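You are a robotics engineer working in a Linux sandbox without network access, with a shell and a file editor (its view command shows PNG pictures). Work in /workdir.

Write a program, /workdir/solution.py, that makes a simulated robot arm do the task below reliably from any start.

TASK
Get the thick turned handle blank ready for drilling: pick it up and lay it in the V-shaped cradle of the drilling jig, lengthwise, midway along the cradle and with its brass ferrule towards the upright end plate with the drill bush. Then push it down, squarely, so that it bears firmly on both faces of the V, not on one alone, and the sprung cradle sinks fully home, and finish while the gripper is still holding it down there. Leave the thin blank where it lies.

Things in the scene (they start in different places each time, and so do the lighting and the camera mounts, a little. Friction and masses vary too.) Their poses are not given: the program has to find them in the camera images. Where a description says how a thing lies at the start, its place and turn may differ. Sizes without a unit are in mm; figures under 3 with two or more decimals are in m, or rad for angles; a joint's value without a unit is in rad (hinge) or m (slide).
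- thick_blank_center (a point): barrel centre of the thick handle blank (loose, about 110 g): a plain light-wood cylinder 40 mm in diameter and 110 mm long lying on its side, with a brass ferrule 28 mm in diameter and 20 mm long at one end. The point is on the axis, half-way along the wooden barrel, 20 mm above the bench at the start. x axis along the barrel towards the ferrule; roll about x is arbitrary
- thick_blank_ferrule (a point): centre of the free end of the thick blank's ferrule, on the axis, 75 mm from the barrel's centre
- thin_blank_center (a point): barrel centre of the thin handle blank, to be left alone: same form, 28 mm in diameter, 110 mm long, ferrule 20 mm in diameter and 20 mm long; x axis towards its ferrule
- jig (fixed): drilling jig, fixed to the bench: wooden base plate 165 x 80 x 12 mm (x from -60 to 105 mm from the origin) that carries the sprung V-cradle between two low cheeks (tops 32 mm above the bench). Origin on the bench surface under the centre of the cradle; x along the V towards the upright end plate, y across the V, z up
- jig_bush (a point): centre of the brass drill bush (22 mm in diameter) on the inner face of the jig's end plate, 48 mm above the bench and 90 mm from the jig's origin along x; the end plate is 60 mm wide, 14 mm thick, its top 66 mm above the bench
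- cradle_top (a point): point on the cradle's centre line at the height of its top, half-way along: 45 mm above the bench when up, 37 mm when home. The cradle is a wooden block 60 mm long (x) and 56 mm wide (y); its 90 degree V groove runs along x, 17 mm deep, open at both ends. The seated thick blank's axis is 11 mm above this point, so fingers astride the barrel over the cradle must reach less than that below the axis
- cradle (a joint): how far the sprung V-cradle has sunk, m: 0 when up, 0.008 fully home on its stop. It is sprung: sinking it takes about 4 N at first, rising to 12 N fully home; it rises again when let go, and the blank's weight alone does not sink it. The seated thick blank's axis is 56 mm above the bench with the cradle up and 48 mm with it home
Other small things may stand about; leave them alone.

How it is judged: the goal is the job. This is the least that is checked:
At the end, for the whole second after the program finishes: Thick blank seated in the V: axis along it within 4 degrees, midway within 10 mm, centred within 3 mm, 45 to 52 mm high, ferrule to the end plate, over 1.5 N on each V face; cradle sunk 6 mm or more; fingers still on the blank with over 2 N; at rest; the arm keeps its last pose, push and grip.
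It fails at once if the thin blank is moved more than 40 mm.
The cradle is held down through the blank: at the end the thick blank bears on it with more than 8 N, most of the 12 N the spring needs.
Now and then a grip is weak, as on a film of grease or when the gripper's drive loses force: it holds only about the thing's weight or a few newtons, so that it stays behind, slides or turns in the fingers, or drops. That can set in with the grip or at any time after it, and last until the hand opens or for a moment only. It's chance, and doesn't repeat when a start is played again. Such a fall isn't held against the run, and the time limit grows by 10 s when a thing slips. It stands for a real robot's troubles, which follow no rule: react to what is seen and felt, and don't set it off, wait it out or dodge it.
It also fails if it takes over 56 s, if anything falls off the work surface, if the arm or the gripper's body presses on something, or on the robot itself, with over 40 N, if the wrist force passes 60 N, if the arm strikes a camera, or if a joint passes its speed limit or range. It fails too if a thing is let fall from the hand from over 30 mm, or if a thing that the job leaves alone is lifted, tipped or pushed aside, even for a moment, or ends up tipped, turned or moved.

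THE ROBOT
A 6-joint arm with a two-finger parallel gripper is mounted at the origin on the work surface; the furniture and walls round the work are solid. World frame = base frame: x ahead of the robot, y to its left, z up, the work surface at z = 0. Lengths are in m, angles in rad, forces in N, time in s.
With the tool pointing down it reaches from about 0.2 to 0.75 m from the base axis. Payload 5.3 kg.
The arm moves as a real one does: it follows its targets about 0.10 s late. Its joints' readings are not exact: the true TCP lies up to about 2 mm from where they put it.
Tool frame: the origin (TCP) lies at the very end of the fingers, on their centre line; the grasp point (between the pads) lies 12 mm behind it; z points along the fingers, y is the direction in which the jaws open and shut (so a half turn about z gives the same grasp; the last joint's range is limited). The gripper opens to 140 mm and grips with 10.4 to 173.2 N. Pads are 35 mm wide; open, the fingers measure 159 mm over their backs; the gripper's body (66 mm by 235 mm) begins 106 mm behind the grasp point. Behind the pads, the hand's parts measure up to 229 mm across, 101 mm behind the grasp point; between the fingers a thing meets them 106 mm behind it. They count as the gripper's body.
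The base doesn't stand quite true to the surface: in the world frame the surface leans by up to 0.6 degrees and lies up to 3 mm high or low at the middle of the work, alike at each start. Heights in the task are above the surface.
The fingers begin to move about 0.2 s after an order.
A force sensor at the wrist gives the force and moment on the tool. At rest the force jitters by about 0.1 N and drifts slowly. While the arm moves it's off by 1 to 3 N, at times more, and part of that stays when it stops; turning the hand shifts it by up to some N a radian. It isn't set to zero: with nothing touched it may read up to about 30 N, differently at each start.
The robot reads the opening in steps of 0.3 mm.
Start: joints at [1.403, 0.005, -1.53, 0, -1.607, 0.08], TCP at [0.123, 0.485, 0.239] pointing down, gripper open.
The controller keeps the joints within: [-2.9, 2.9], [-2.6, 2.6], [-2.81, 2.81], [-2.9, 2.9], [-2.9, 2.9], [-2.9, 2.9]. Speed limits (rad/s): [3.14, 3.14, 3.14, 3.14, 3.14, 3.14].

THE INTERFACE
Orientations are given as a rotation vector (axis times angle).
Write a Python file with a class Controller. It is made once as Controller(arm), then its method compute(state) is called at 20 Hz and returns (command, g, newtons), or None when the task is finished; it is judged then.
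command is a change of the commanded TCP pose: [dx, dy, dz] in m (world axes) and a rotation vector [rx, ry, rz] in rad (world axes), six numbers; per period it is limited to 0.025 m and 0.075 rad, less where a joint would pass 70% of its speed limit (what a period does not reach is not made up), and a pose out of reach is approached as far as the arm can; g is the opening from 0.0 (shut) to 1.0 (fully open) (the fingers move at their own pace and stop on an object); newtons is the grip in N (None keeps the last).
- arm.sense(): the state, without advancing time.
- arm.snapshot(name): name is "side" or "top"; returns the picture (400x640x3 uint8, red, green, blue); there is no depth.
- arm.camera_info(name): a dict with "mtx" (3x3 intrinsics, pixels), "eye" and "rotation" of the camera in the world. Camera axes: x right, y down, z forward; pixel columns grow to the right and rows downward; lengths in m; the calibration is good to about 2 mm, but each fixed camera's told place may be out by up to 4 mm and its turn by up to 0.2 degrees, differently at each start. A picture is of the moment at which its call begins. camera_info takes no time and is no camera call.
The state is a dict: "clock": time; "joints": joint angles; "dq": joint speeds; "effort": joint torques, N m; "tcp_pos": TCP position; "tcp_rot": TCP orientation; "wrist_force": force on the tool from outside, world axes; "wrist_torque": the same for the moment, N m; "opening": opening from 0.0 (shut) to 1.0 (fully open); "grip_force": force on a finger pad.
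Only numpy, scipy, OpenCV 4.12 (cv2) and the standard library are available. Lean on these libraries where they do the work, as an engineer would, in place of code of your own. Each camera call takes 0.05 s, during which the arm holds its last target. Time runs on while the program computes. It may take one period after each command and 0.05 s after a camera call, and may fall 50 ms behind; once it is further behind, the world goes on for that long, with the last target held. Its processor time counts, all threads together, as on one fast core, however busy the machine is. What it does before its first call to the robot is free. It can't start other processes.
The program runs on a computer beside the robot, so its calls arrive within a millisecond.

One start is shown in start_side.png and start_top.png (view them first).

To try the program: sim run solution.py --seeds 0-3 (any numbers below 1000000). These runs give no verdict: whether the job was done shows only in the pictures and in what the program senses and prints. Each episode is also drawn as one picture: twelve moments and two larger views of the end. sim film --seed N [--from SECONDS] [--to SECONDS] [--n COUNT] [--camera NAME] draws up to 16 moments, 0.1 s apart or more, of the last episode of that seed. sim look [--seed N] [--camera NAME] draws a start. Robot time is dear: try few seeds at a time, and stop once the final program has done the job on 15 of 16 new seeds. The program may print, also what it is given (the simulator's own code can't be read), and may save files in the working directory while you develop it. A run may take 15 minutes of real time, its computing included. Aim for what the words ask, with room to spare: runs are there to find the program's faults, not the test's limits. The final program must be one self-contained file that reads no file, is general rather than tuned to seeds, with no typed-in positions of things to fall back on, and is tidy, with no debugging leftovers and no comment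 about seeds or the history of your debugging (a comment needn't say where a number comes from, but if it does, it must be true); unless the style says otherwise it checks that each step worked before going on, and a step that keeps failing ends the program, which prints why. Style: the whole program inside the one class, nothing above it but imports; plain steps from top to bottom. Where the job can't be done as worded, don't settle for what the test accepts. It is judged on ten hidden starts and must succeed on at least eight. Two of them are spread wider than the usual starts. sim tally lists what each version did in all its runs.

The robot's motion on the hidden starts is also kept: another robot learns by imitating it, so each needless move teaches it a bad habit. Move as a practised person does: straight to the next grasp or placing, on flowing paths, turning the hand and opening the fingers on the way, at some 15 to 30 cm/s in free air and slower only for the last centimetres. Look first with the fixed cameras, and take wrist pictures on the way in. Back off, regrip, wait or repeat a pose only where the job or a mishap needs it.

View /workdir/start_side.png

View /workdir/start_top.png

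```bash
cd /workdir; ls -la; sim --help; sim run --help; sim look --help; sim film --help; nproc; python3 -c "import cv2,scipy,numpy;print(cv2.__version__,scipy.__version__,numpy.__version__)"
```

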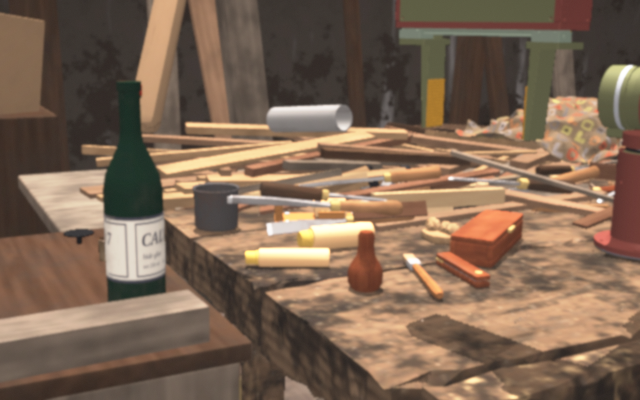

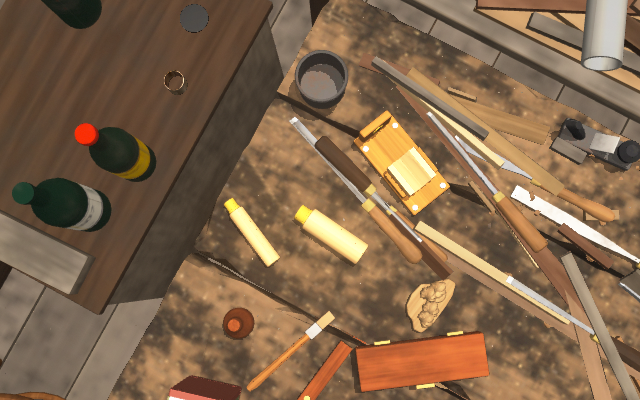

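```text
total 720
drwxr-xr-x  3 agent agent   4096 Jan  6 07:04 .
drwxr-xr-x 23 root  root    4096 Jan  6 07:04 ..
drwxr-xr-x  2 agent agent   4096 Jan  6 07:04 pics
-rw-r--r--  1 agent agent 311325 Jan  1  1970 start_side.png
-rw-r--r--  1 agent agent 407624 Jan  1  1970 start_top.png
usage: sim [-h] {run,look,film,tally} ...

positional arguments:
  {run,look,film,tally}

options:
  -h, --help            show this help message and exit
usage: sim run [-h] [--seeds SEEDS] [--film] program

positional arguments:
  program

options:
  -h, --help     show this help message and exit
  --seeds SEEDS
  --film
usage: sim look [-h] [--seed SEED] [--camera CAMERA]

options:
  -h, --help       show this help message and exit
  --seed SEED
  --camera CAMERA
usage: sim film [-h] [--seed SEED] [--from START] [--to STOP] [--n N]
                [--camera CAMERA]

options:
  -h, --help       show this help message and exit
  --seed SEED
  --from START
  --to STOP
  --n N
  --camera CAMERA
4
4.12.0 1.16.1 2.3.5
```

```bash
cd /workdir; mkdir -p cap; cat > grab.py <<'E'
import numpy as np, cv2, os, pickle, glob
class Controller:
    def __init__(s, arm):
        n=len(glob.glob('cap/*.pkl'))
        d={k:(arm.snapshot(k),arm.camera_info(k)) for k in('top','side')}
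        d['state']=arm.sense()
        pickle.dump(d,open('cap/%03d.pkl'%n,'wb'))
        if n<2: print({k:d[k][1] for k in('top','side')},d['state'])
    def compute(s,st): return None
E
time sim run grab.py --seeds 0-3; ls cap pics; sim look --seed 5 --camera top; sim tally
```

```text
seed 0: ran (1.4 s)
  peaks (forces smoothed over 0.04 s; joint_speed as a share of its limit): {'wrist_N': 0.09, 'joint_speed': 0.0}
  printed:
    {'top': {'mtx': array([[805.00743164,   0.        , 321.45546703],
           [  0.        , 805.00743164, 208.44762286],
           [  0.        ,   0.        ,   1.        ]]), 'eye': array([0.36800775, 0.33752871, 1.36997805]), 'rotation': array([-2.18257001,  2.17345978, -0.09661123])}, 'side': {'mtx': array([[788.2301213 ,   0.        , 313.84217901],
           [  0.        , 788.2301213 , 207.01961706],
           [  0.        ,   0.        ,   1.        ]]), 'eye': array([-0.22895303,  1.41263374,  0.35105692]), 'rotation': array([-0.58647085,  2.12642037, -1.69490379])}} {'clock': 0.1, 'joints': array([ 1.40319746e+00,  5.60085356e-03, -1.53024968e+00,  1.62244761e-04,
           -1.60670176e+00,  8.02020555e-02]), 'dq': array([ 0.00118829,  0.00066036, -0.00063866,  0.00072441, -0.00033806,
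            0.00052015]), 'effort': array([ 1.59203338e-01, -3.31319225e+01,  2.83505889e+01, -1.61520319e+00,
           -3.48083024e-02,  5.88583841e-03]), 'tcp_pos': array([0.12250644, 0.48448446, 0.23802633]), 'tcp_rot': array([ 2.47852324e+00,  1.92956045e+00, -1.28327491e-03]), 'wrist_force': array([  6.9740793 ,  13.30061974, -22.50753406]), 'wrist_torque': array([ 0.34571151, -0.41852078, -0.14232672]), 'grip_force': 0.0, 'opening': 1.0009337134711331}
seed 1: ran (1.4 s)
  peaks (forces smoothed over 0.04 s; joint_speed as a share of its limit): {'wrist_N': 0.09, 'joint_speed': 0.0}
  printed:
    {'top': {'mtx': array([[805.00743164,   0.        , 321.45546703],
           [  0.        , 805.00743164, 208.44762286],
           [  0.        ,   0.        ,   1.        ]]), 'eye': array([0.37027224, 0.32608221, 1.36709747]), 'rotation': array([-2.17245146,  2.21453429, -0.07632149])}, 'side': {'mtx': array([[788.2301213 ,   0.        , 313.84217901],
           [  0.        , 788.2301213 , 207.01961706],
           [  0.        ,   0.        ,   1.        ]]), 'eye': array([-0.21154364,  1.41784068,  0.37410638]), 'rotation': array([-0.58427708,  2.16245149, -1.68510693])}} {'clock': 0.1, 'joints': array([ 1.40319739e+00,  5.60365550e-03, -1.53024903e+00,  1.67593059e-04,
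           -1.60669842e+00,  8.01952051e-02]), 'dq': array([-0.00067365, -0.00058414, -0.00145847, -0.00031919,  0.00067639,
            0.00012718]), 'effort': array([ 1.32957138e-01, -3.31147340e+01,  2.83646301e+01, -1.61528304e+00,
           -2.87337828e-02,  7.85563243e-03]), 'tcp_pos': array([0.12250449, 0.48448648, 0.23802496]), 'tcp_rot': array([ 2.47852026e+00,  1.92957199e+00, -1.28757757e-03]), 'wrist_force': array([  2.14647789, -12.80653217,  -5.84238789]), 'wrist_torque': array([-0.14723402,  0.03476162, -0.13796674]), 'grip_force': 0.0, 'opening': 1.0009337134711331}
seed 2: ran (1.4 s)
  peaks (forces smoothed over 0.04 s; joint_speed as a share of its limit): {'wrist_N': 0.09, 'joint_speed': 0.0}
  printed:
    {'top': {'mtx': array([[805.00743164,   0.        , 321.45546703],
           [  0.        , 805.00743164, 208.44762286],
           [  0.        ,   0.        ,   1.        ]]), 'eye': array([0.35465548, 0.3195227 , 1.39365491]), 'rotation': array([-2.14546559,  2.20912493, -0.0866951 ])}, 'side': {'mtx': array([[788.2301213 ,   0.        , 313.84217901],
           [  0.        , 788.2301213 , 207.01961706],
           [  0.        ,   0.        ,   1.        ]]), 'eye': array([-0.20699112,  1.41155424,  0.36886485]), 'rotation': array([-0.58943272,  2.12896956, -1.6760578 ])}} {'clock': 0.1, 'joints': array([ 1.40320119e+00,  5.60293802e-03, -1.53024755e+00,  1.63966952e-04,
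           -1.60669977e+00,  8.01975558e-02]), 'dq': array([ 1.24579336e-03,  1.42474294e-04, -2.50511420e-04,  2.24770984e-05,
            1.10842974e-03,  6.71028968e-04]), 'effort': array([ 1.49432798e-01, -3.31353486e+01,  2.83562902e+01, -1.65169718e+00,
           -2.13228283e-02, -5.34431348e-03]), 'tcp_pos': array([0.12250419, 0.48448671, 0.23802625]), 'tcp_rot': array([ 2.47851732e+00,  1.92957235e+00, -1.28275048e-03]), 'wrist_force': array([ -0.45809743,  -4.92322826, -19.52728573]), 'wrist_torque': array([ 0.13707832,  0.26133186, -0.06704725]), 'grip_force': 0.0, 'opening': 1.0009337134711331}
seed 3: ran (1.4 s)
  peaks (forces smoothed over 0.04 s; joint_speed as a share of its limit): {'wrist_N': 0.09, 'joint_speed': 0.0}
  printed:
    {'top': {'mtx': array([[805.00743164,   0.        , 321.45546703],
           [  0.        , 805.00743164, 208.44762286],
           [  0.        ,   0.        ,   1.        ]]), 'eye': array([0.37016204, 0.31897058, 1.38907279]), 'rotation': array([-2.17020032,  2.1979495 , -0.07199859])}, 'side': {'mtx': array([[788.2301213 ,   0.        , 313.84217901],
           [  0.        , 788.2301213 , 207.01961706],
           [  0.        ,   0.        ,   1.        ]]), 'eye': array([-0.22936587,  1.40820327,  0.36509921]), 'rotation': array([-0.66343421,  2.13247264, -1.6922253 ])}} {'clock': 0.1, 'joints': array([ 1.40319767e+00,  5.60154733e-03, -1.53025085e+00,  1.63620802e-04,
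           -1.60669795e+00,  8.01975629e-02]), 'dq': array([ 0.00135078,  0.00145903, -0.00073808,  0.00035408,  0.00104895,
           -0.00103806]), 'effort': array([ 1.42572199e-01, -3.31272816e+01,  2.83493168e+01, -1.61660246e+00,
           -2.63792068e-02, -1.93474523e-03]), 'tcp_pos': array([0.12250594, 0.48448571, 0.23802532]), 'tcp_rot': array([ 2.47852049e+00,  1.92956777e+00, -1.28248942e-03]), 'wrist_force': array([ 6.24586505, -0.06179032,  0.47090151]), 'wrist_torque': array([ 0.00345251, -0.08144318, -0.05570081]), 'grip_force': 0.0, 'opening': 1.0009337134711331}
4 run
cap:
000.pkl

pics:
picture: /workdir/pics/look_1.png
version 1, grab.py: 4 runs, on seeds 0-3; peak wrist force 0 N, highest fall 0 mm, largest shift of a thing to be left alone 0 mm
The program as it stands hasn't run.

real	0m4.699s
user	0m0.022s
sys	0m0.004s
```

```bash
cd /workdir; rm cap/*; cat > grab.py <<'E'
import numpy as np, pickle
class Controller:
    def __init__(s, arm):
        d={k:(arm.snapshot(k),arm.camera_info(k)) for k in('top','side')}
        d['state']=arm.sense()
        n='%07d'%(d['top'][1]['eye'][0]*1e7)
        pickle.dump(d,open('cap/%s.pkl'%n,'wb'))
        print(n)
    def compute(s,st): return None
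E
sim run grab.py --seeds 0-15 | grep -E '^seed|^ +[0-9]' | paste - - | tee map.txt; ls cap pics
```

View /workdir/pics/look_1.png

```text
seed 0: ran (1.4 s)	    3680077
seed 1: ran (1.4 s)	    3702722
seed 2: ran (1.4 s)	    3546554
seed 3: ran (1.4 s)	    3701620
seed 4: ran (1.4 s)	    3720650
seed 5: ran (1.4 s)	    3457063
seed 6: ran (1.4 s)	    3543733
seed 7: ran (1.4 s)	    3721143
seed 8: ran (1.4 s)	    3446737
seed 9: ran (1.4 s)	    3420621
seed 10: ran (1.4 s)	    3581507
seed 11: ran (1.4 s)	    3478666
seed 12: ran (1.4 s)	    3513372
seed 13: ran (1.4 s)	    3696057
seed 14: ran (1.4 s)	    3458981
seed 15: ran (1.4 s)	    3482761
cap:
3420621.pkl
3446737.pkl
3457063.pkl
3458981.pkl
3478666.pkl
3482761.pkl
3513372.pkl
3543733.pkl
3546554.pkl
3581507.pkl
3680077.pkl
3696057.pkl
3701620.pkl
3702722.pkl
3720650.pkl
3721143.pkl

pics:
look_1.png
```

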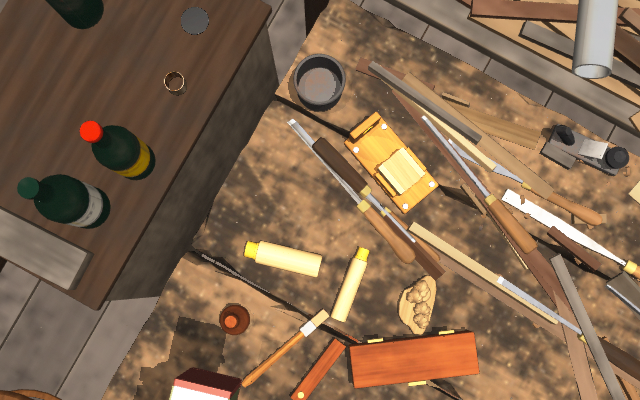

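```bash
cd /workdir; awk '{sub(":","",$2); print "mv cap/"$NF".pkl cap/s"$2".pkl"}' map.txt | sh; cat > mont.py <<'E'
import pickle,cv2,numpy as np
T=[];S=[]
for i in range(16):
    d=pickle.load(open(f'cap/s{i}.pkl','rb'))
    T.append(d['top'][0][60:380,170:510,::-1]);S.append(d['side'][0][150:330,160:500,::-1])
g=lambda T:np.vstack([np.hstack(T[i:i+4]) for i in range(0,16,4)])
cv2.imwrite('m_top.png',g(T));cv2.imwrite('m_side.png',g(S))
E
python3 mont.py
```

View /workdir/m_top.png

View /workdir/m_side.png

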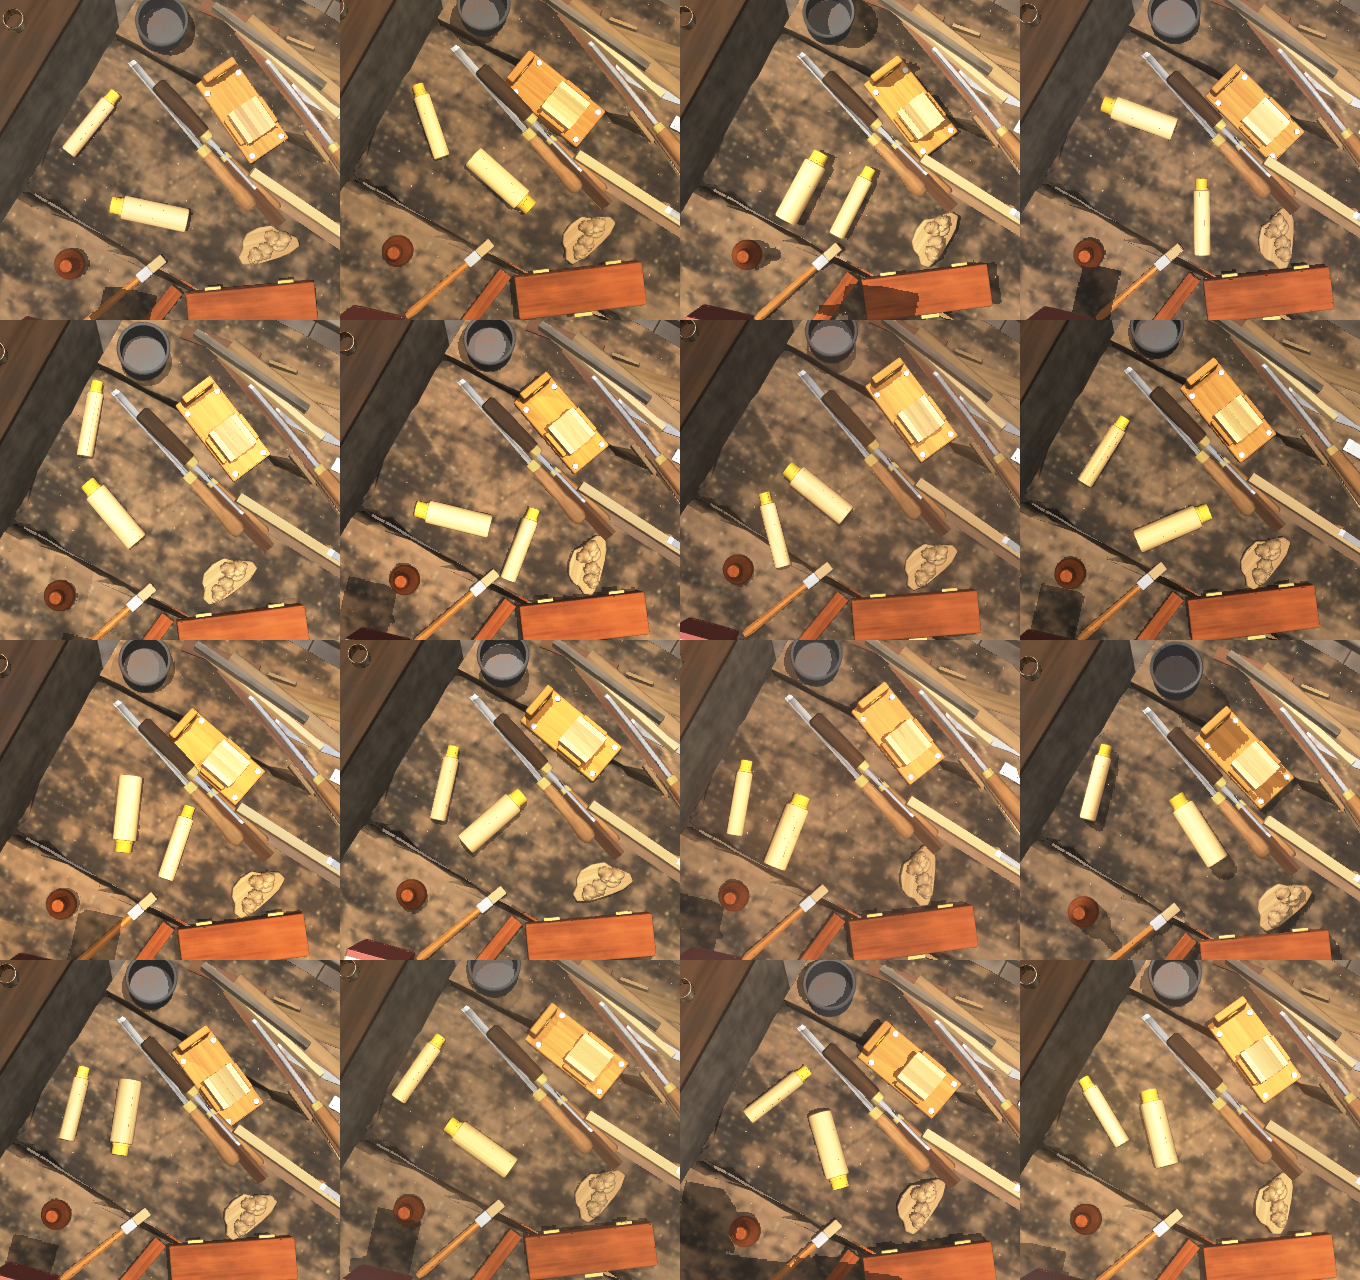

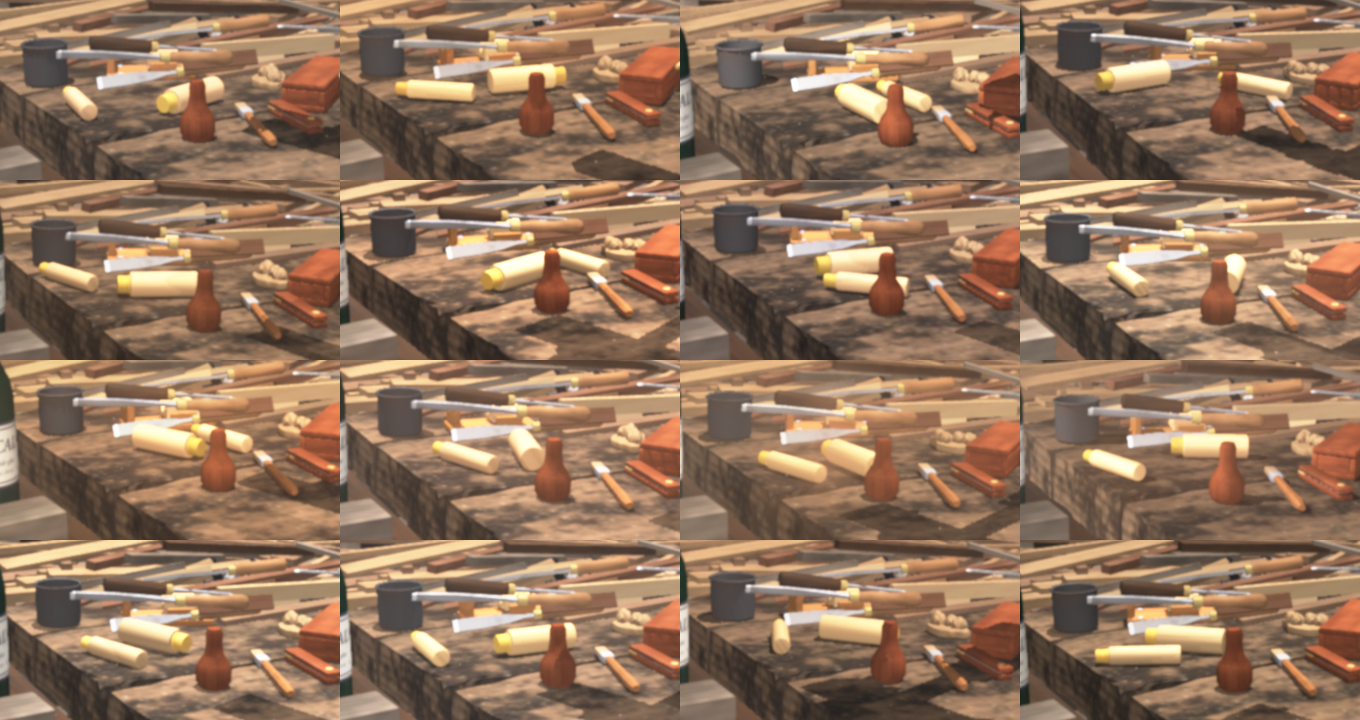

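```bash
cd /workdir; cat > com.py <<'E'
import pickle,cv2,numpy as np
from scipy.spatial.transform import Rotation as R
def load(i): return pickle.load(open(f'cap/s{i}.pkl','rb'))
def proj(c,P):
    q=(np.asarray(P)-c['eye'])@R.from_rotvec(c['rotation']).as_matrix()
    q=q@c['mtx'].T; return q[...,:2]/q[...,2:]
def ray(c,uv): return R.from_rotvec(c['rotation']).apply(np.linalg.solve(c['mtx'],[*uv,1.]))
def back(c,uv,z):
    r=ray(c,uv); return c['eye']+r*(z-c['eye'][2])/r[2]
E
cat > z.py <<'E'
from com import *
T=[]
for i in [0,1,2,8,11,14]:
    d=load(i); T.append(cv2.resize(d['top'][0][95:235,335:475,::-1],None,fx=4,fy=4,interpolation=cv2.INTER_CUBIC))
cv2.imwrite('a.png',np.vstack([np.hstack(T[:3]),np.hstack(T[3:])]))
d=load(0)
cv2.imwrite('b.png',np.vstack([cv2.resize(d['side'][0][150:300,170:520,::-1],None,fx=4,fy=4,interpolation=cv2.INTER_CUBIC),cv2.resize(d['top'][0][80:300,200:550,::-1],None,fx=4,fy=4,interpolation=cv2.INTER_CUBIC)]))
c=d['top'][1]
for uv in [(0,0),(640,0),(0,400),(640,400),(410,170),(320,270)]: print(uv,back(c,uv,0))
E
python3 z.py
```

View /workdir/a.png

View /workdir/b.png

```text
(0, 0) [0.84999383 0.89782795 0.        ]
(640, 0) [ 0.85541866 -0.22059324  0.        ]
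(0, 400) [0.16325063 0.8712946  0.        ]
(640, 400) [ 0.16729012 -0.19981641  0.        ]
(410, 170) [0.55393619 0.1834195  0.        ]
(320, 270) [0.38221629 0.33711051 0.        ]
```

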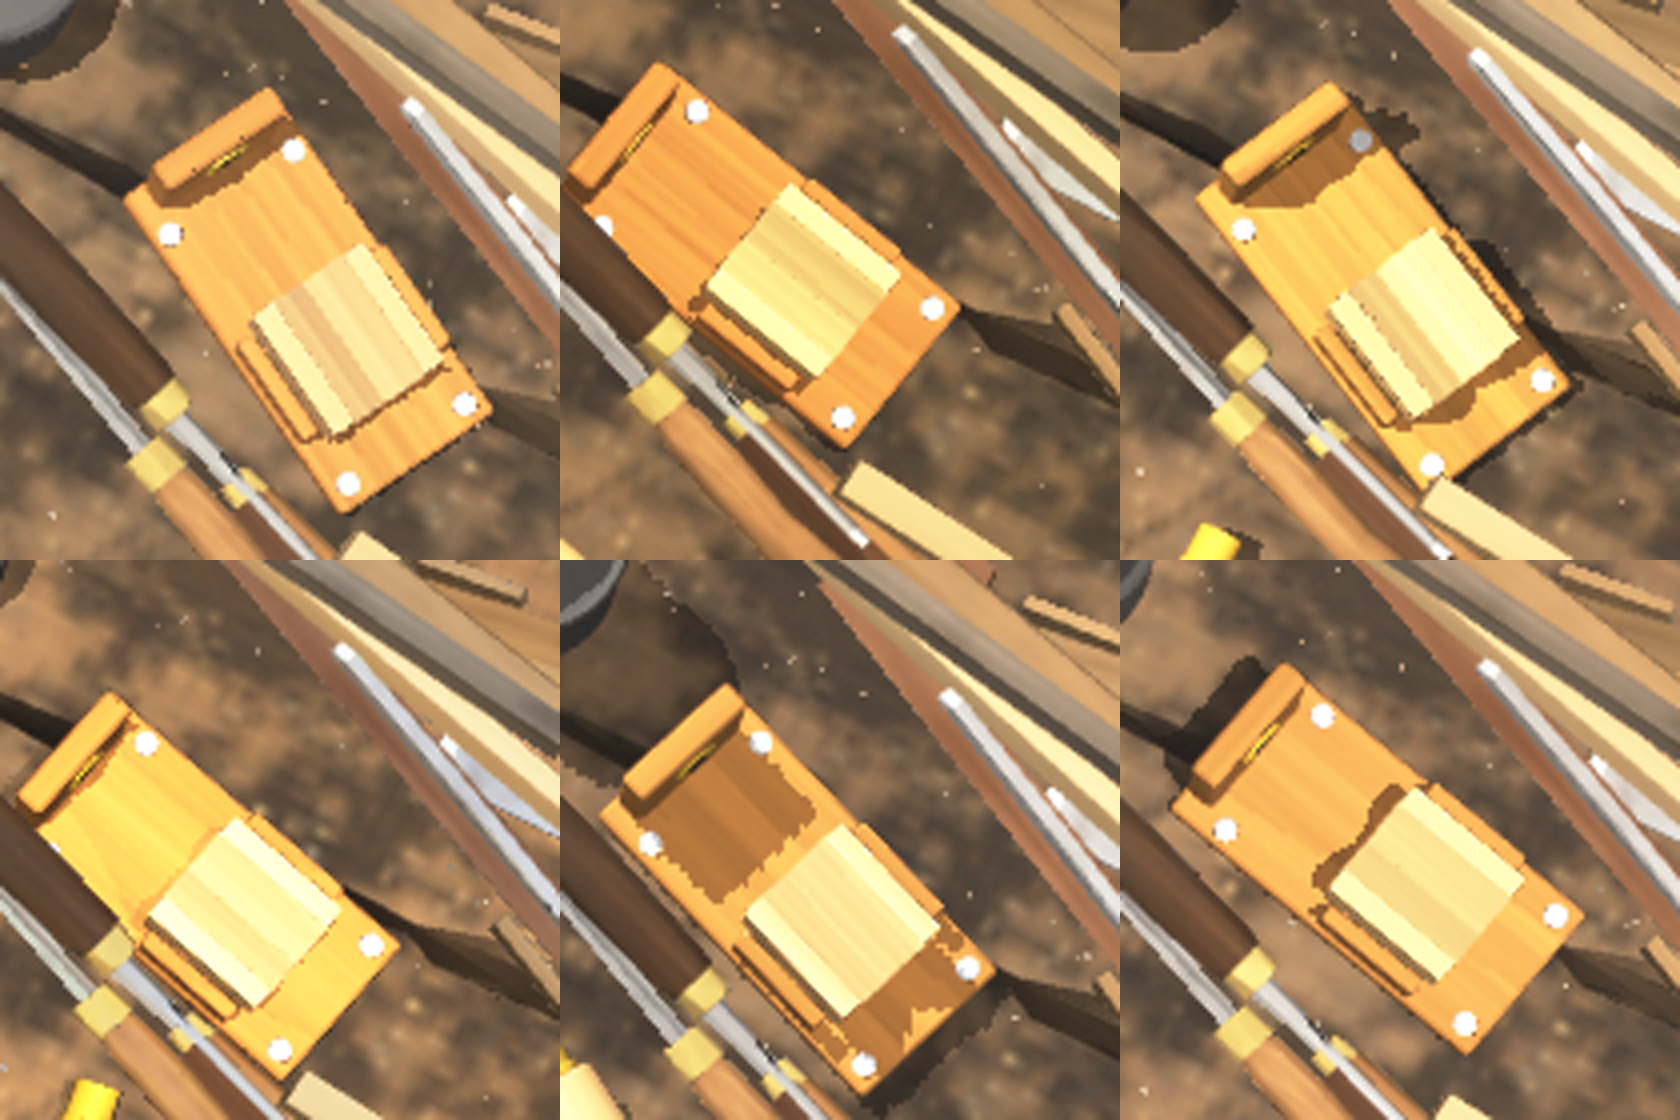

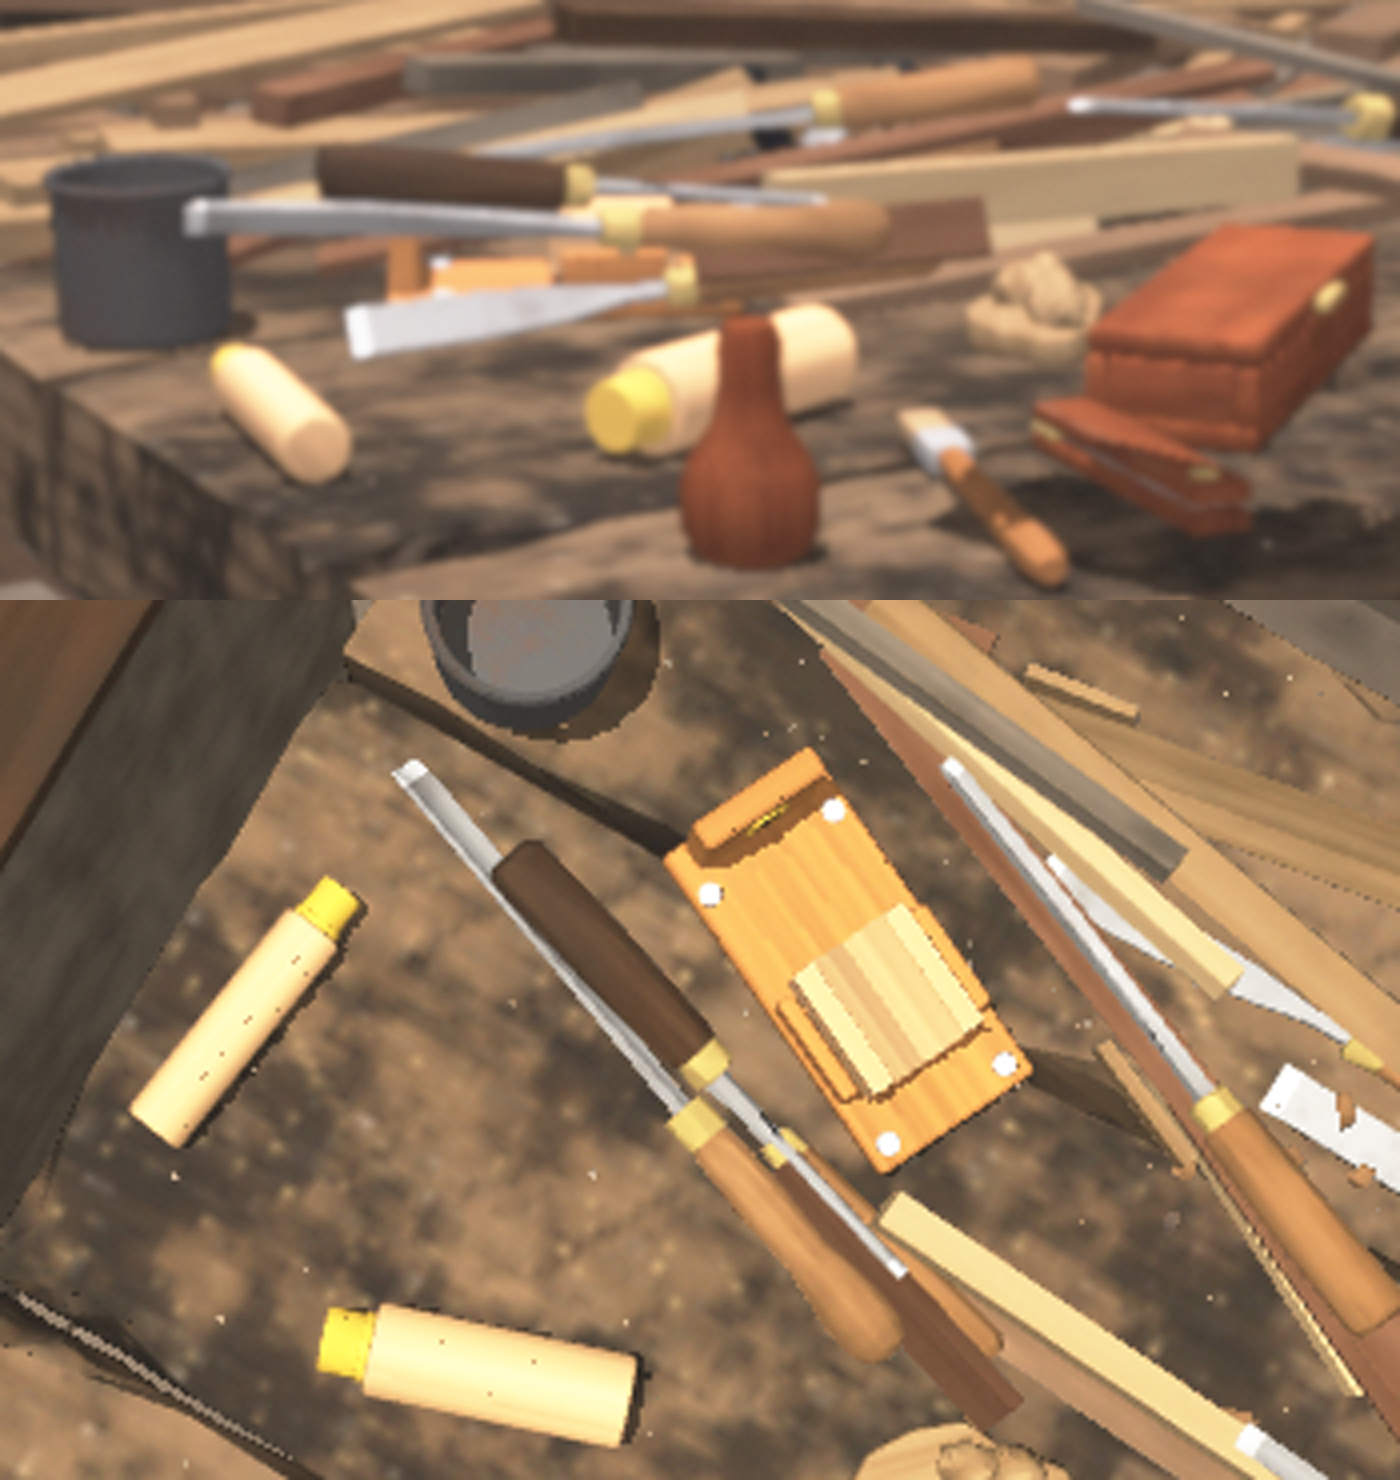

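```bash
cd /workdir; cat > z.py <<'E'
from com import *
d=load(0);ct,cs=d['top'][1],d['side'][1]
def tri(t,s):
    t=(200+(t[0]+.5)/4-.5,80+(t[1]-600+.5)/4-.5); s=(170+(s[0]+.5)/4-.5,150+(s[1]+.5)/4-.5)
    a,b=ray(ct,t),ray(cs,s)
    k=np.linalg.lstsq(np.c_[a,-b],cs['eye']-ct['eye'],rcond=None)[0]
    p,q=ct['eye']+a*k[0],cs['eye']+b*k[1]
    return p.round(4),np.linalg.norm(p-q).round(4)
for n,t,s in [('dark end',(515,858),(320,172)),('dark ferr',(705,1063),(580,185)),('tip',(408,772),(192,215)),('ferr2',(697,1125),(622,226)),('handle end',(880,1345),(888,228)),('tip1',(900,1270),(825,200)),('thickferr',(320,1338),(615,412)),('thin end',(152,1130),(318,448)),('slat',(892,1207),(765,180)),('tip3',(952,768),(440,160)),('ferr3',(1215,1112),(825,107))]: print(n,*tri(t,s))
print(back(ct,(238,324),.09))
# screws
for uv in [(169,234),(293,150),(464,404),(348,484)]:
    print(back(ct,(335+(uv[0]+.5)/4-.5,95+(uv[1]+.5)/4-.5),.013))
for uv in [(252,317),(360,243),(445,365),(337,437)]:
    print(back(ct,(335+(uv[0]+.5)/4-.5,95+(uv[1]+.5)/4-.5),.045))
im=d['top'][0]
for i in range(16):
    im=load(i)['top'][0]; h=cv2.cvtColor(im,cv2.COLOR_RGB2HSV)
E
python3 z.py
cat > z2.py <<'E'
from com import *
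T=[]
for i in [0,6,8,11]:
    h=cv2.cvtColor(load(i)['top'][0][60:380,170:510],cv2.COLOR_RGB2HSV)
    T.append(np.vstack([np.clip(h[...,0].astype(int)*7,0,255).astype('u1'),h[...,1],h[...,2]]))
cv2.imwrite('a.png',np.hstack(T))
E
python3 z2.py
```

View /workdir/a.png

```text
dark end [0.5851 0.3244 0.0779] 0.0008
dark ferr [0.5032 0.2466 0.0651] 0.0038
tip [0.623  0.3684 0.0637] 0.0014
ferr2 [0.4792 0.2488 0.0492] 0.0029
handle end [0.3892 0.1731 0.0418] 0.0059
tip1 [0.4198 0.1658 0.0505] 0.0015
thickferr [0.3916 0.405  0.0148] 0.0049
thin end [0.4796 0.4774 0.0071] 0.0029
slat [0.4452 0.1699 0.0583] 0.0014
tip3 [0.6292 0.142  0.0457] 0.0137
ferr3 [0.4838 0.0396 0.0676] 0.0003
[0.29589113 0.46600875 0.09      ]
[0.58088304 0.24113113 0.013     ]
[0.61730521 0.18815491 0.013     ]
[0.50869333 0.11624609 0.013     ]
[0.4744821  0.16564017 0.013     ]
[0.5412604  0.20904739 0.045     ]
[0.57243794 0.16403442 0.045     ]
[0.52157895 0.12917719 0.045     ]
[0.49143789 0.1741113  0.045     ]
```

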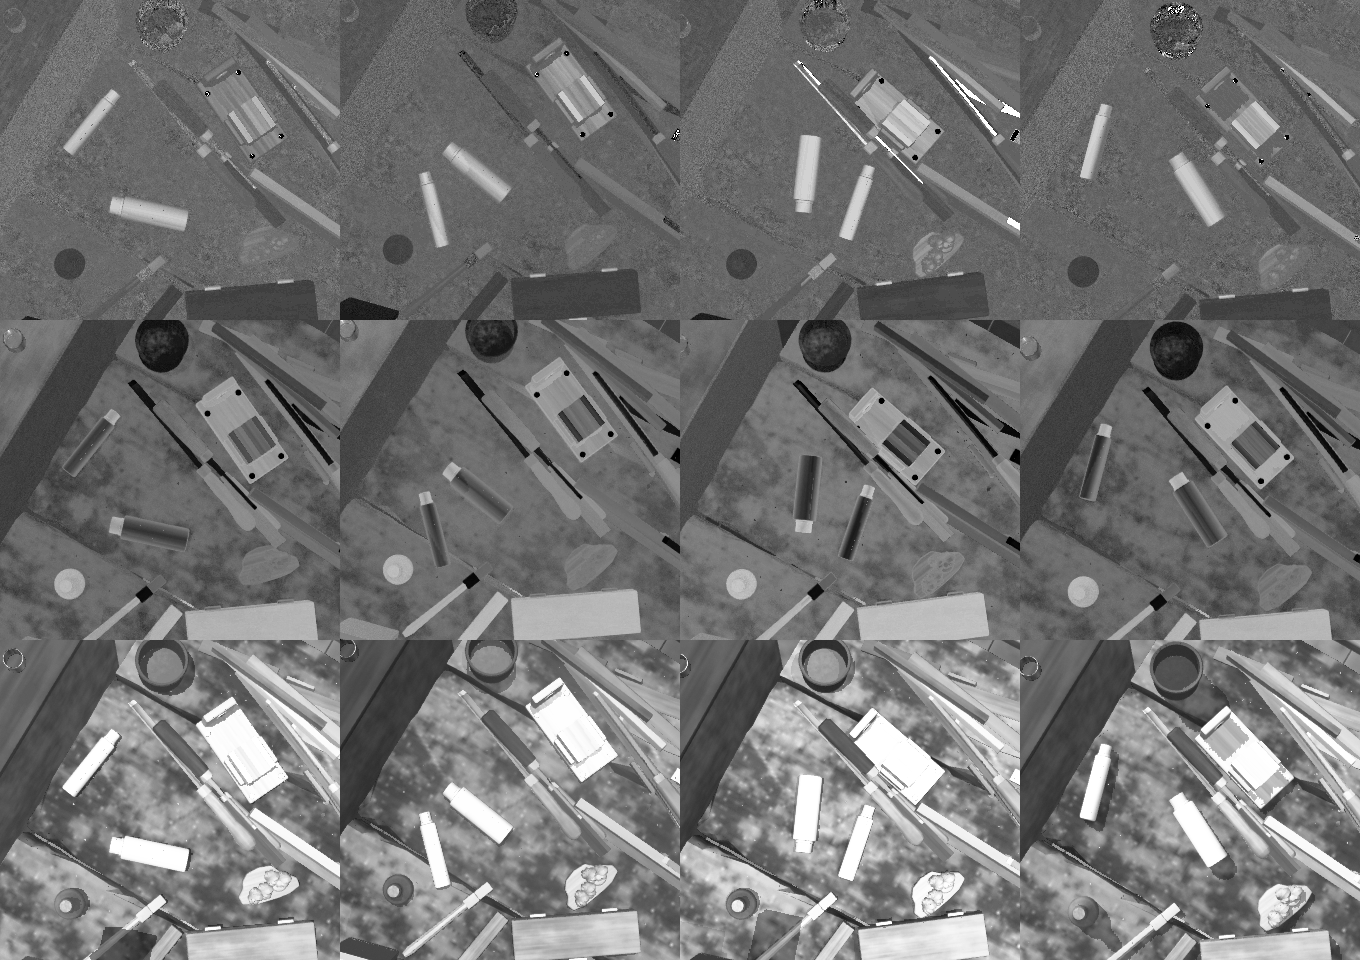

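```bash
cd /workdir; cat > z.py <<'E'
from com import *
def ortho(d,z):
    c=d['top'][1]; X,Y=np.meshgrid(np.arange(.18,.30,.001),np.arange(0.03,.33,.001))
    uv=proj(c,np.dstack([X,Y,X*0+z])).astype('f4')
    return cv2.remap(cv2.cvtColor(d['top'][0],cv2.COLOR_RGB2HSV)[...,1].astype('f4'),uv[...,0],uv[...,1],cv2.INTER_LINEAR)
def ortho2(d,z):
    c=d['top'][1]; X,Y=np.meshgrid(np.arange(.30,.46,.001),np.arange(-.1,.17,.001))
    uv=proj(c,np.dstack([X,Y,X*0+z])).astype('f4')
    return cv2.remap(cv2.cvtColor(d['top'][0],cv2.COLOR_RGB2HSV)[...,1].astype('f4'),uv[...,0],uv[...,1],cv2.INTER_LINEAR)
a=ortho2(load(0),.05);E=[]
for i in range(16):
    b=ortho2(load(i),.05)
    E.append(cv2.phaseCorrelate(a,b)[0])
E=np.array(E);print((E-E.mean(0)).round(1))
E
python3 z.py
cat > fly.py <<'E'
import numpy as np, pickle
from scipy.spatial.transform import Rotation as R
class Controller:
    def __init__(s, arm):
        s.arm=arm; st=arm.sense(); s.p=st['tcp_pos'].copy(); s.r=R.from_rotvec(st['tcp_rot']); s.g=s.run(); s.log=[]; s.pics=[]
    def go(s,p,yaw,g,n):
        r=R.from_euler('z',yaw)*R.from_euler('x',np.pi)
        dp=np.array(p)-s.p; dr=(r*s.r.inv()).as_rotvec(); s.p=np.array(p); s.r=r
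        u=np.linspace(0,1,n+1); u=np.diff(u**3*(10-15*u+6*u*u))
        for k in u: yield np.r_[dp*k,dr*k],g,40
        for k in range(8): yield np.zeros(6),g,40
        st=s.arm.sense(); print(p,yaw,st['tcp_pos'].round(4),st['joints'].round(3),st['wrist_force'].round(2),st['opening'])
        s.pics.append({**{k:(s.arm.snapshot(k),s.arm.camera_info(k)) for k in('top','side')},'state':st})
    def run(s):
        yield from s.go([.42,.38,.10],1.4,.5,40)
        yield from s.go([.42,.38,.15],.6,.286,30)
        yield from s.go([.53,.17,.14],.6,.286,30)
        yield from s.go([.53,.17,.08],.6,.286,20)
        pickle.dump((s.pics,s.log),open('fly.pkl','wb'))
    def compute(s,st):
        s.log.append(st); return next(s.g,None)
E
sim run fly.py --seeds 0; python3 -c "
from com import *
P,L=pickle.load(open('fly.pkl','rb'))
cv2.imwrite('a.png',np.vstack([np.hstack([p['top'][0],p['side'][0]]) for p in P])[...,::-1])
for s in L[:50:2]: print(round(s['clock'],2),s['tcp_pos'].round(4),s['wrist_force'].round(2),s['wrist_torque'].round(3),round(s['opening'],3))
"
```

View /workdir/a.png

```text
[[ 2.3 -0.7]
 [-2.1  4.3]
 [ 2.9 -0.5]
 [ 3.2 -1.2]
 [-6.   0.4]
 [-1.4 -0.2]
 [ 1.6 -3.5]
 [ 2.4 -0.7]
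 [ 0.3 -1.2]
 [ 3.8 -0.1]
 [ 1.2  2.5]
 [-4.9 -1.6]
 [-2.6 -0.1]
 [ 1.8 -0.7]
 [-0.8  3.1]
 [-1.7  0.4]]
seed 0: ran (9.3 s)
  peaks (forces smoothed over 0.04 s; joint_speed as a share of its limit): {'wrist_N': 1.69, 'joint_speed': 0.31}
  printed:
    [0.42, 0.38, 0.1] 1.4 [0.4201 0.3802 0.1005] [ 0.806  0.205 -1.593  0.    -1.343 -0.594] [  6.57  13.91 -23.05] 0.4993371347113329
    [0.42, 0.38, 0.15] 0.6 [0.4203 0.3805 0.1503] [ 0.806  0.183 -1.516  0.    -1.441  0.206] [  7.22  13.24 -22.9 ] 0.28694939415538134
    [0.53, 0.17, 0.14] 0.6 [0.5299 0.1702 0.1404] [ 0.383  0.162 -1.561  0.    -1.419 -0.217] [  7.52  13.25 -22.85] 0.28694939415538134
    [0.53, 0.17, 0.08] 0.6 [0.5302 0.1704 0.0805] [ 0.383  0.193 -1.648  0.    -1.299 -0.217] [  7.8   13.44 -22.65] 0.28694939415538134
seed 0 drawn, picture: /workdir/pics/film_21_0.png
1 run
0.0 [0.1225 0.4845 0.238 ] [  6.97  13.41 -22.46] [ 0.35  -0.423 -0.143] 1.001
0.1 [0.1225 0.4845 0.238 ] [  6.97  13.3  -22.49] [ 0.349 -0.426 -0.135] 1.001
0.2 [0.1225 0.4845 0.238 ] [  6.26  13.57 -22.73] [ 0.353 -0.379 -0.149] 1.001
0.3 [0.1245 0.4838 0.2378] [  5.5   13.43 -20.83] [ 0.354 -0.308 -0.139] 0.868
0.4 [0.1303 0.4817 0.2345] [  4.93  14.1  -21.39] [ 0.42  -0.321 -0.144] 0.664
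0.5 [0.1403 0.4784 0.2295] [  5.66  13.97 -21.63] [ 0.392 -0.315 -0.139] 0.522
0.6 [0.1544 0.4735 0.2231] [  4.69  13.6  -22.13] [ 0.385 -0.313 -0.133] 0.504
0.7 [0.1724 0.4671 0.215 ] [  4.56  13.72 -22.48] [ 0.389 -0.333 -0.143] 0.499
0.8 [0.194  0.4597 0.2063] [  5.2   14.21 -23.86] [ 0.371 -0.346 -0.14 ] 0.499
0.9 [0.2186 0.4514 0.1975] [  5.17  12.49 -22.4 ] [ 0.361 -0.353 -0.144] 0.499
1.0 [0.2453 0.4423 0.1861] [  6.84  13.93 -23.55] [ 0.341 -0.378 -0.137] 0.499
1.1 [0.273  0.4327 0.1736] [  6.94  13.44 -23.02] [ 0.349 -0.408 -0.147] 0.499
1.2 [0.3006 0.4231 0.161 ] [  8.55  14.98 -23.35] [ 0.33  -0.436 -0.143] 0.499
1.3 [0.3267 0.4131 0.1479] [  5.36  13.29 -22.81] [ 0.356 -0.49  -0.144] 0.499
1.4 [0.3493 0.4022 0.1341] [  7.15  15.03 -24.43] [ 0.286 -0.453 -0.151] 0.499
1.5 [0.3698 0.394  0.1233] [  8.12  14.63 -23.19] [ 0.34  -0.519 -0.145] 0.499
1.6 [0.3872 0.3877 0.1151] [  7.82  14.48 -22.58] [ 0.343 -0.548 -0.14 ] 0.499
1.7 [0.4008 0.3834 0.109 ] [  7.45  13.05 -23.21] [ 0.306 -0.51  -0.148] 0.499
1.8 [0.4108 0.3812 0.1048] [  7.07  13.66 -23.25] [ 0.334 -0.524 -0.143] 0.499
1.9 [0.4167 0.3801 0.1022] [  7.93  13.23 -23.03] [ 0.335 -0.522 -0.146] 0.499
2.0 [0.4192 0.3798 0.1009] [  7.3   13.48 -22.8 ] [ 0.372 -0.482 -0.151] 0.499
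2.1 [0.4198 0.38   0.1006] [  6.72  13.68 -22.85] [ 0.374 -0.434 -0.155] 0.499
2.2 [0.42   0.3801 0.1006] [  6.49  13.73 -22.95] [ 0.373 -0.425 -0.141] 0.499
2.3 [0.42   0.3802 0.1005] [  6.48  13.92 -22.97] [ 0.389 -0.423 -0.143] 0.499
2.4 [0.4201 0.3802 0.1005] [  6.57  13.91 -23.05] [ 0.374 -0.428 -0.157] 0.499
```

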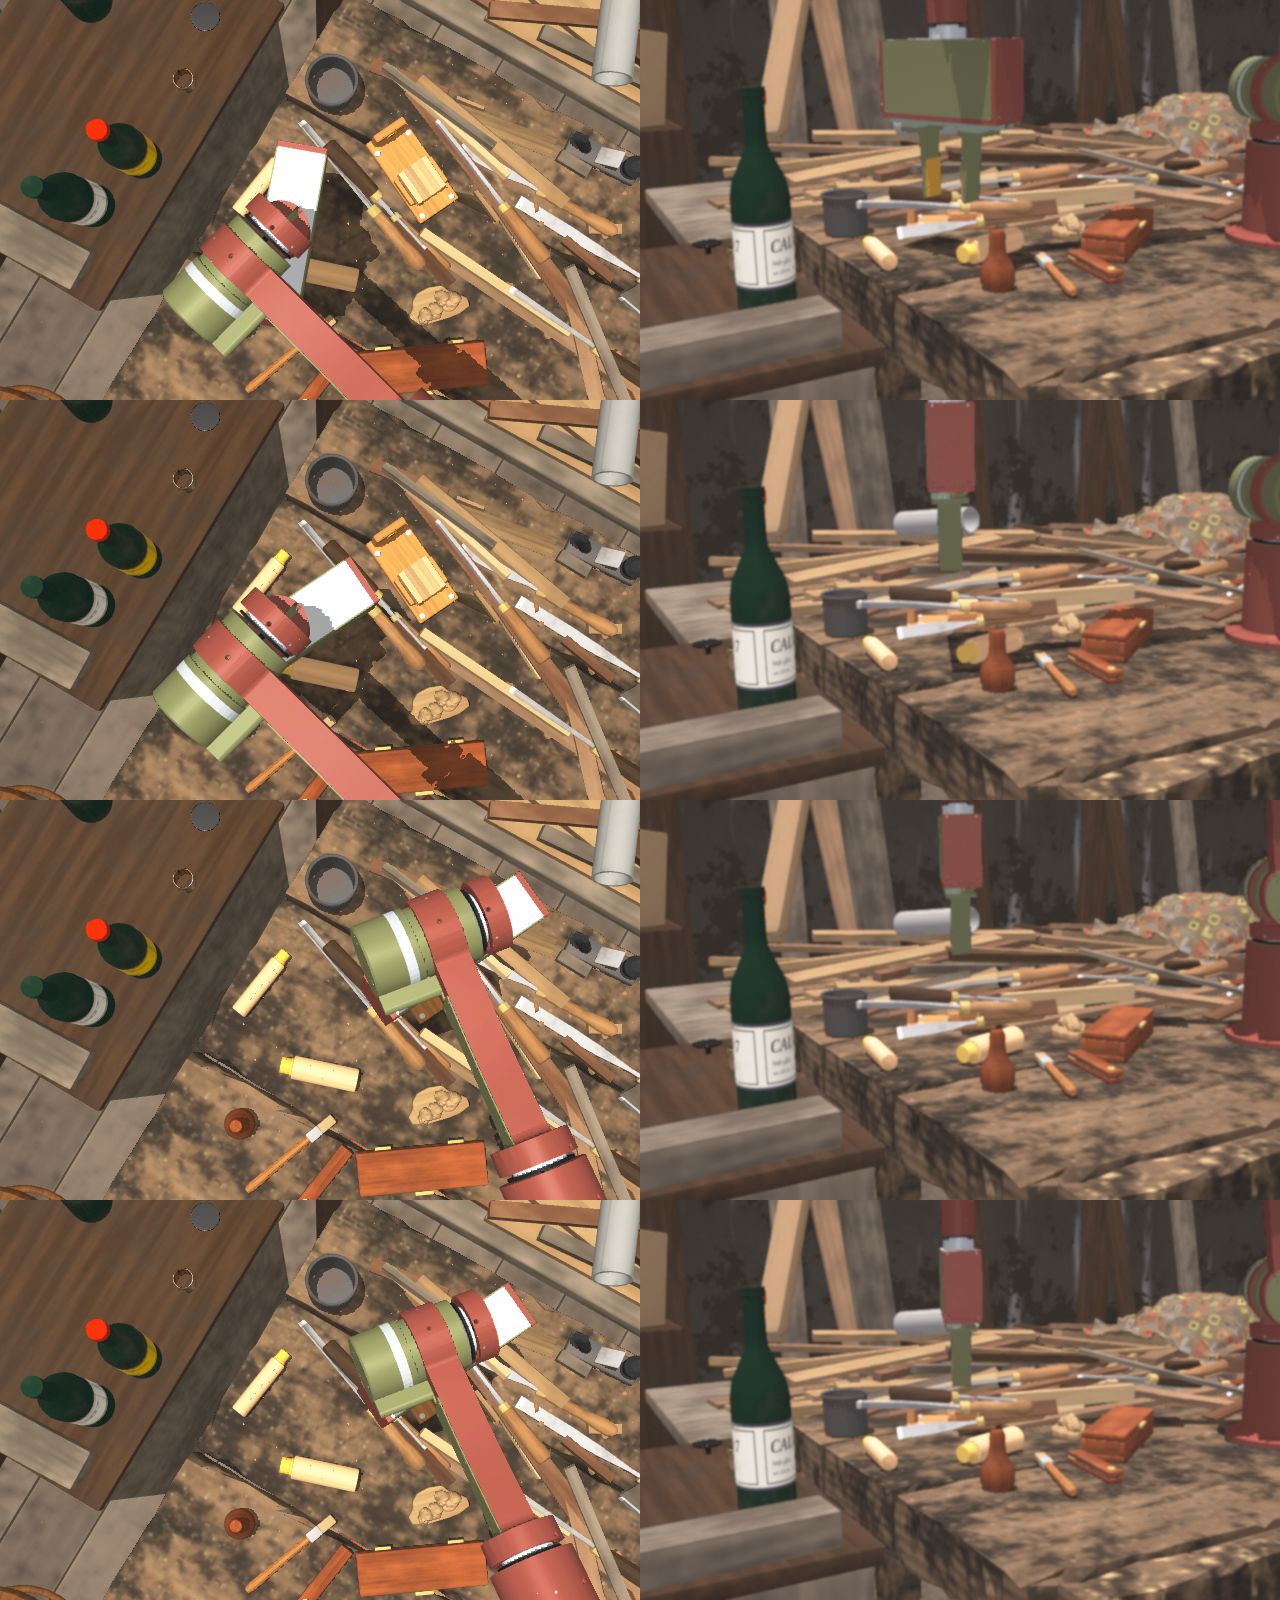

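```bash
cd /workdir; cat > touch.py <<'E'
import numpy as np
from scipy.spatial.transform import Rotation as R
class Controller:
    def __init__(s, arm):
        s.arm=arm; st=arm.sense(); s.p=st['tcp_pos'].copy(); s.r=R.from_rotvec(st['tcp_rot']); s.g=s.run()
    def go(s,p,yaw,n):
        r=R.from_euler('z',yaw)*R.from_euler('x',np.pi)
        dp=np.array(p)-s.p; dr=(r*s.r.inv()).as_rotvec(); s.p=np.array(p,float); s.r=r
        u=np.linspace(0,1,n+1); u=np.diff(u**3*(10-15*u+6*u*u))
        for k in u: yield np.r_[dp*k,dr*k],0,20
    def run(s):
        for x,y,z in s.PTS:
            yield from s.go([x,y,.13],.6,22)
            yield from s.go([x,y,z+.007],.6,18)
            for k in range(6): yield np.zeros(6),0,20
            f0=s.st['wrist_force'].copy(); L=[]
            while s.st['wrist_force'][2]-f0[2]<6 and s.p[2]>z-.012:
                s.p[2]-=.00025; yield np.r_[0,0,-.00025,0,0,0],0,20
                L.append((round(s.p[2]*1e3,2),round(s.st['tcp_pos'][2]*1e3,2),round(s.st['wrist_force'][2]-f0[2],1)))
            for k in range(4): yield np.zeros(6),0,20
            print(x,y,z,np.array(L[-5:]).tolist(),(s.st['tcp_pos']*1e3).round(2),(s.st['wrist_force']-f0).round(1))
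            yield from s.go([x,y,.13],.6,14)
    def compute(s,st):
        s.st=st; return next(s.g,None)
    PTS=[(.45,.355,0),(.365,.48,0),(.35,.25,0),(.5814,.2027,.012)]
E
sim run touch.py --seeds 0; sed -i 's/PTS=.*/PTS=[(.45,.355,0),(.365,.48,0),(.35,.25,0),(.575,.21,.012)]/' touch.py; python3 -c "
from com import *
T=[]
for i in (13,15,7):
    d=load(i);im=d['top'][0].copy()
    for p in [(.45,.355,0),(.365,.48,0),(.35,.25,0),(.575,.21,.012)]: cv2.circle(im,tuple(proj(d['top'][1],p).astype(int).tolist()),12,(0,0,255))
    T.append(im[60:380,170:510,::-1])
cv2.imwrite('a.png',np.hstack(T))"
```

View /workdir/a.png

```text
seed 0: ran (28.35 s)
  peaks (forces smoothed over 0.04 s; joint_speed as a share of its limit): {'wrist_N': 33.11, 'joint_speed': 0.3}
  printed:
    0.45 0.355 0 [[-9.5, 0.25, 0.6], [-9.75, 0.22, 4.6], [-10.0, 0.23, 4.6], [-10.25, 0.22, 5.2], [-10.5, 0.19, 12.7]] [4.2384e+02 3.6549e+02 1.8000e-01] [-4.3 -3.6 15.1]
    0.365 0.48 0 [[-9.75, -0.08, -0.2], [-10.0, -0.18, 4.6], [-10.25, -0.18, 4.2], [-10.5, -0.18, 4.3], [-10.75, -0.21, 11.7]] [ 3.3805e+02  4.9105e+02 -2.1000e-01] [-3.7 -3.5 13.7]
    0.35 0.25 0 [[-9.5, 0.24, 0.2], [-9.75, -0.0, 0.3], [-10.0, -0.25, 0.2], [-10.25, -0.5, 0.4], [-10.5, -0.6, 7.0]] [323.85 260.44  -0.61] [-2.7 -0.7  9.4]
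    0.5814 0.2027 0.012 [[1.5, 12.87, 1.3], [1.25, 12.82, 5.2], [1.0, 12.82, 5.4], [0.75, 12.82, 5.5], [0.5, 12.81, 7.2]] [556.4  214.59  12.79] [-5.  -1.6 13.9]
seed 0 drawn, picture: /workdir/pics/film_22_0.png
1 run
```

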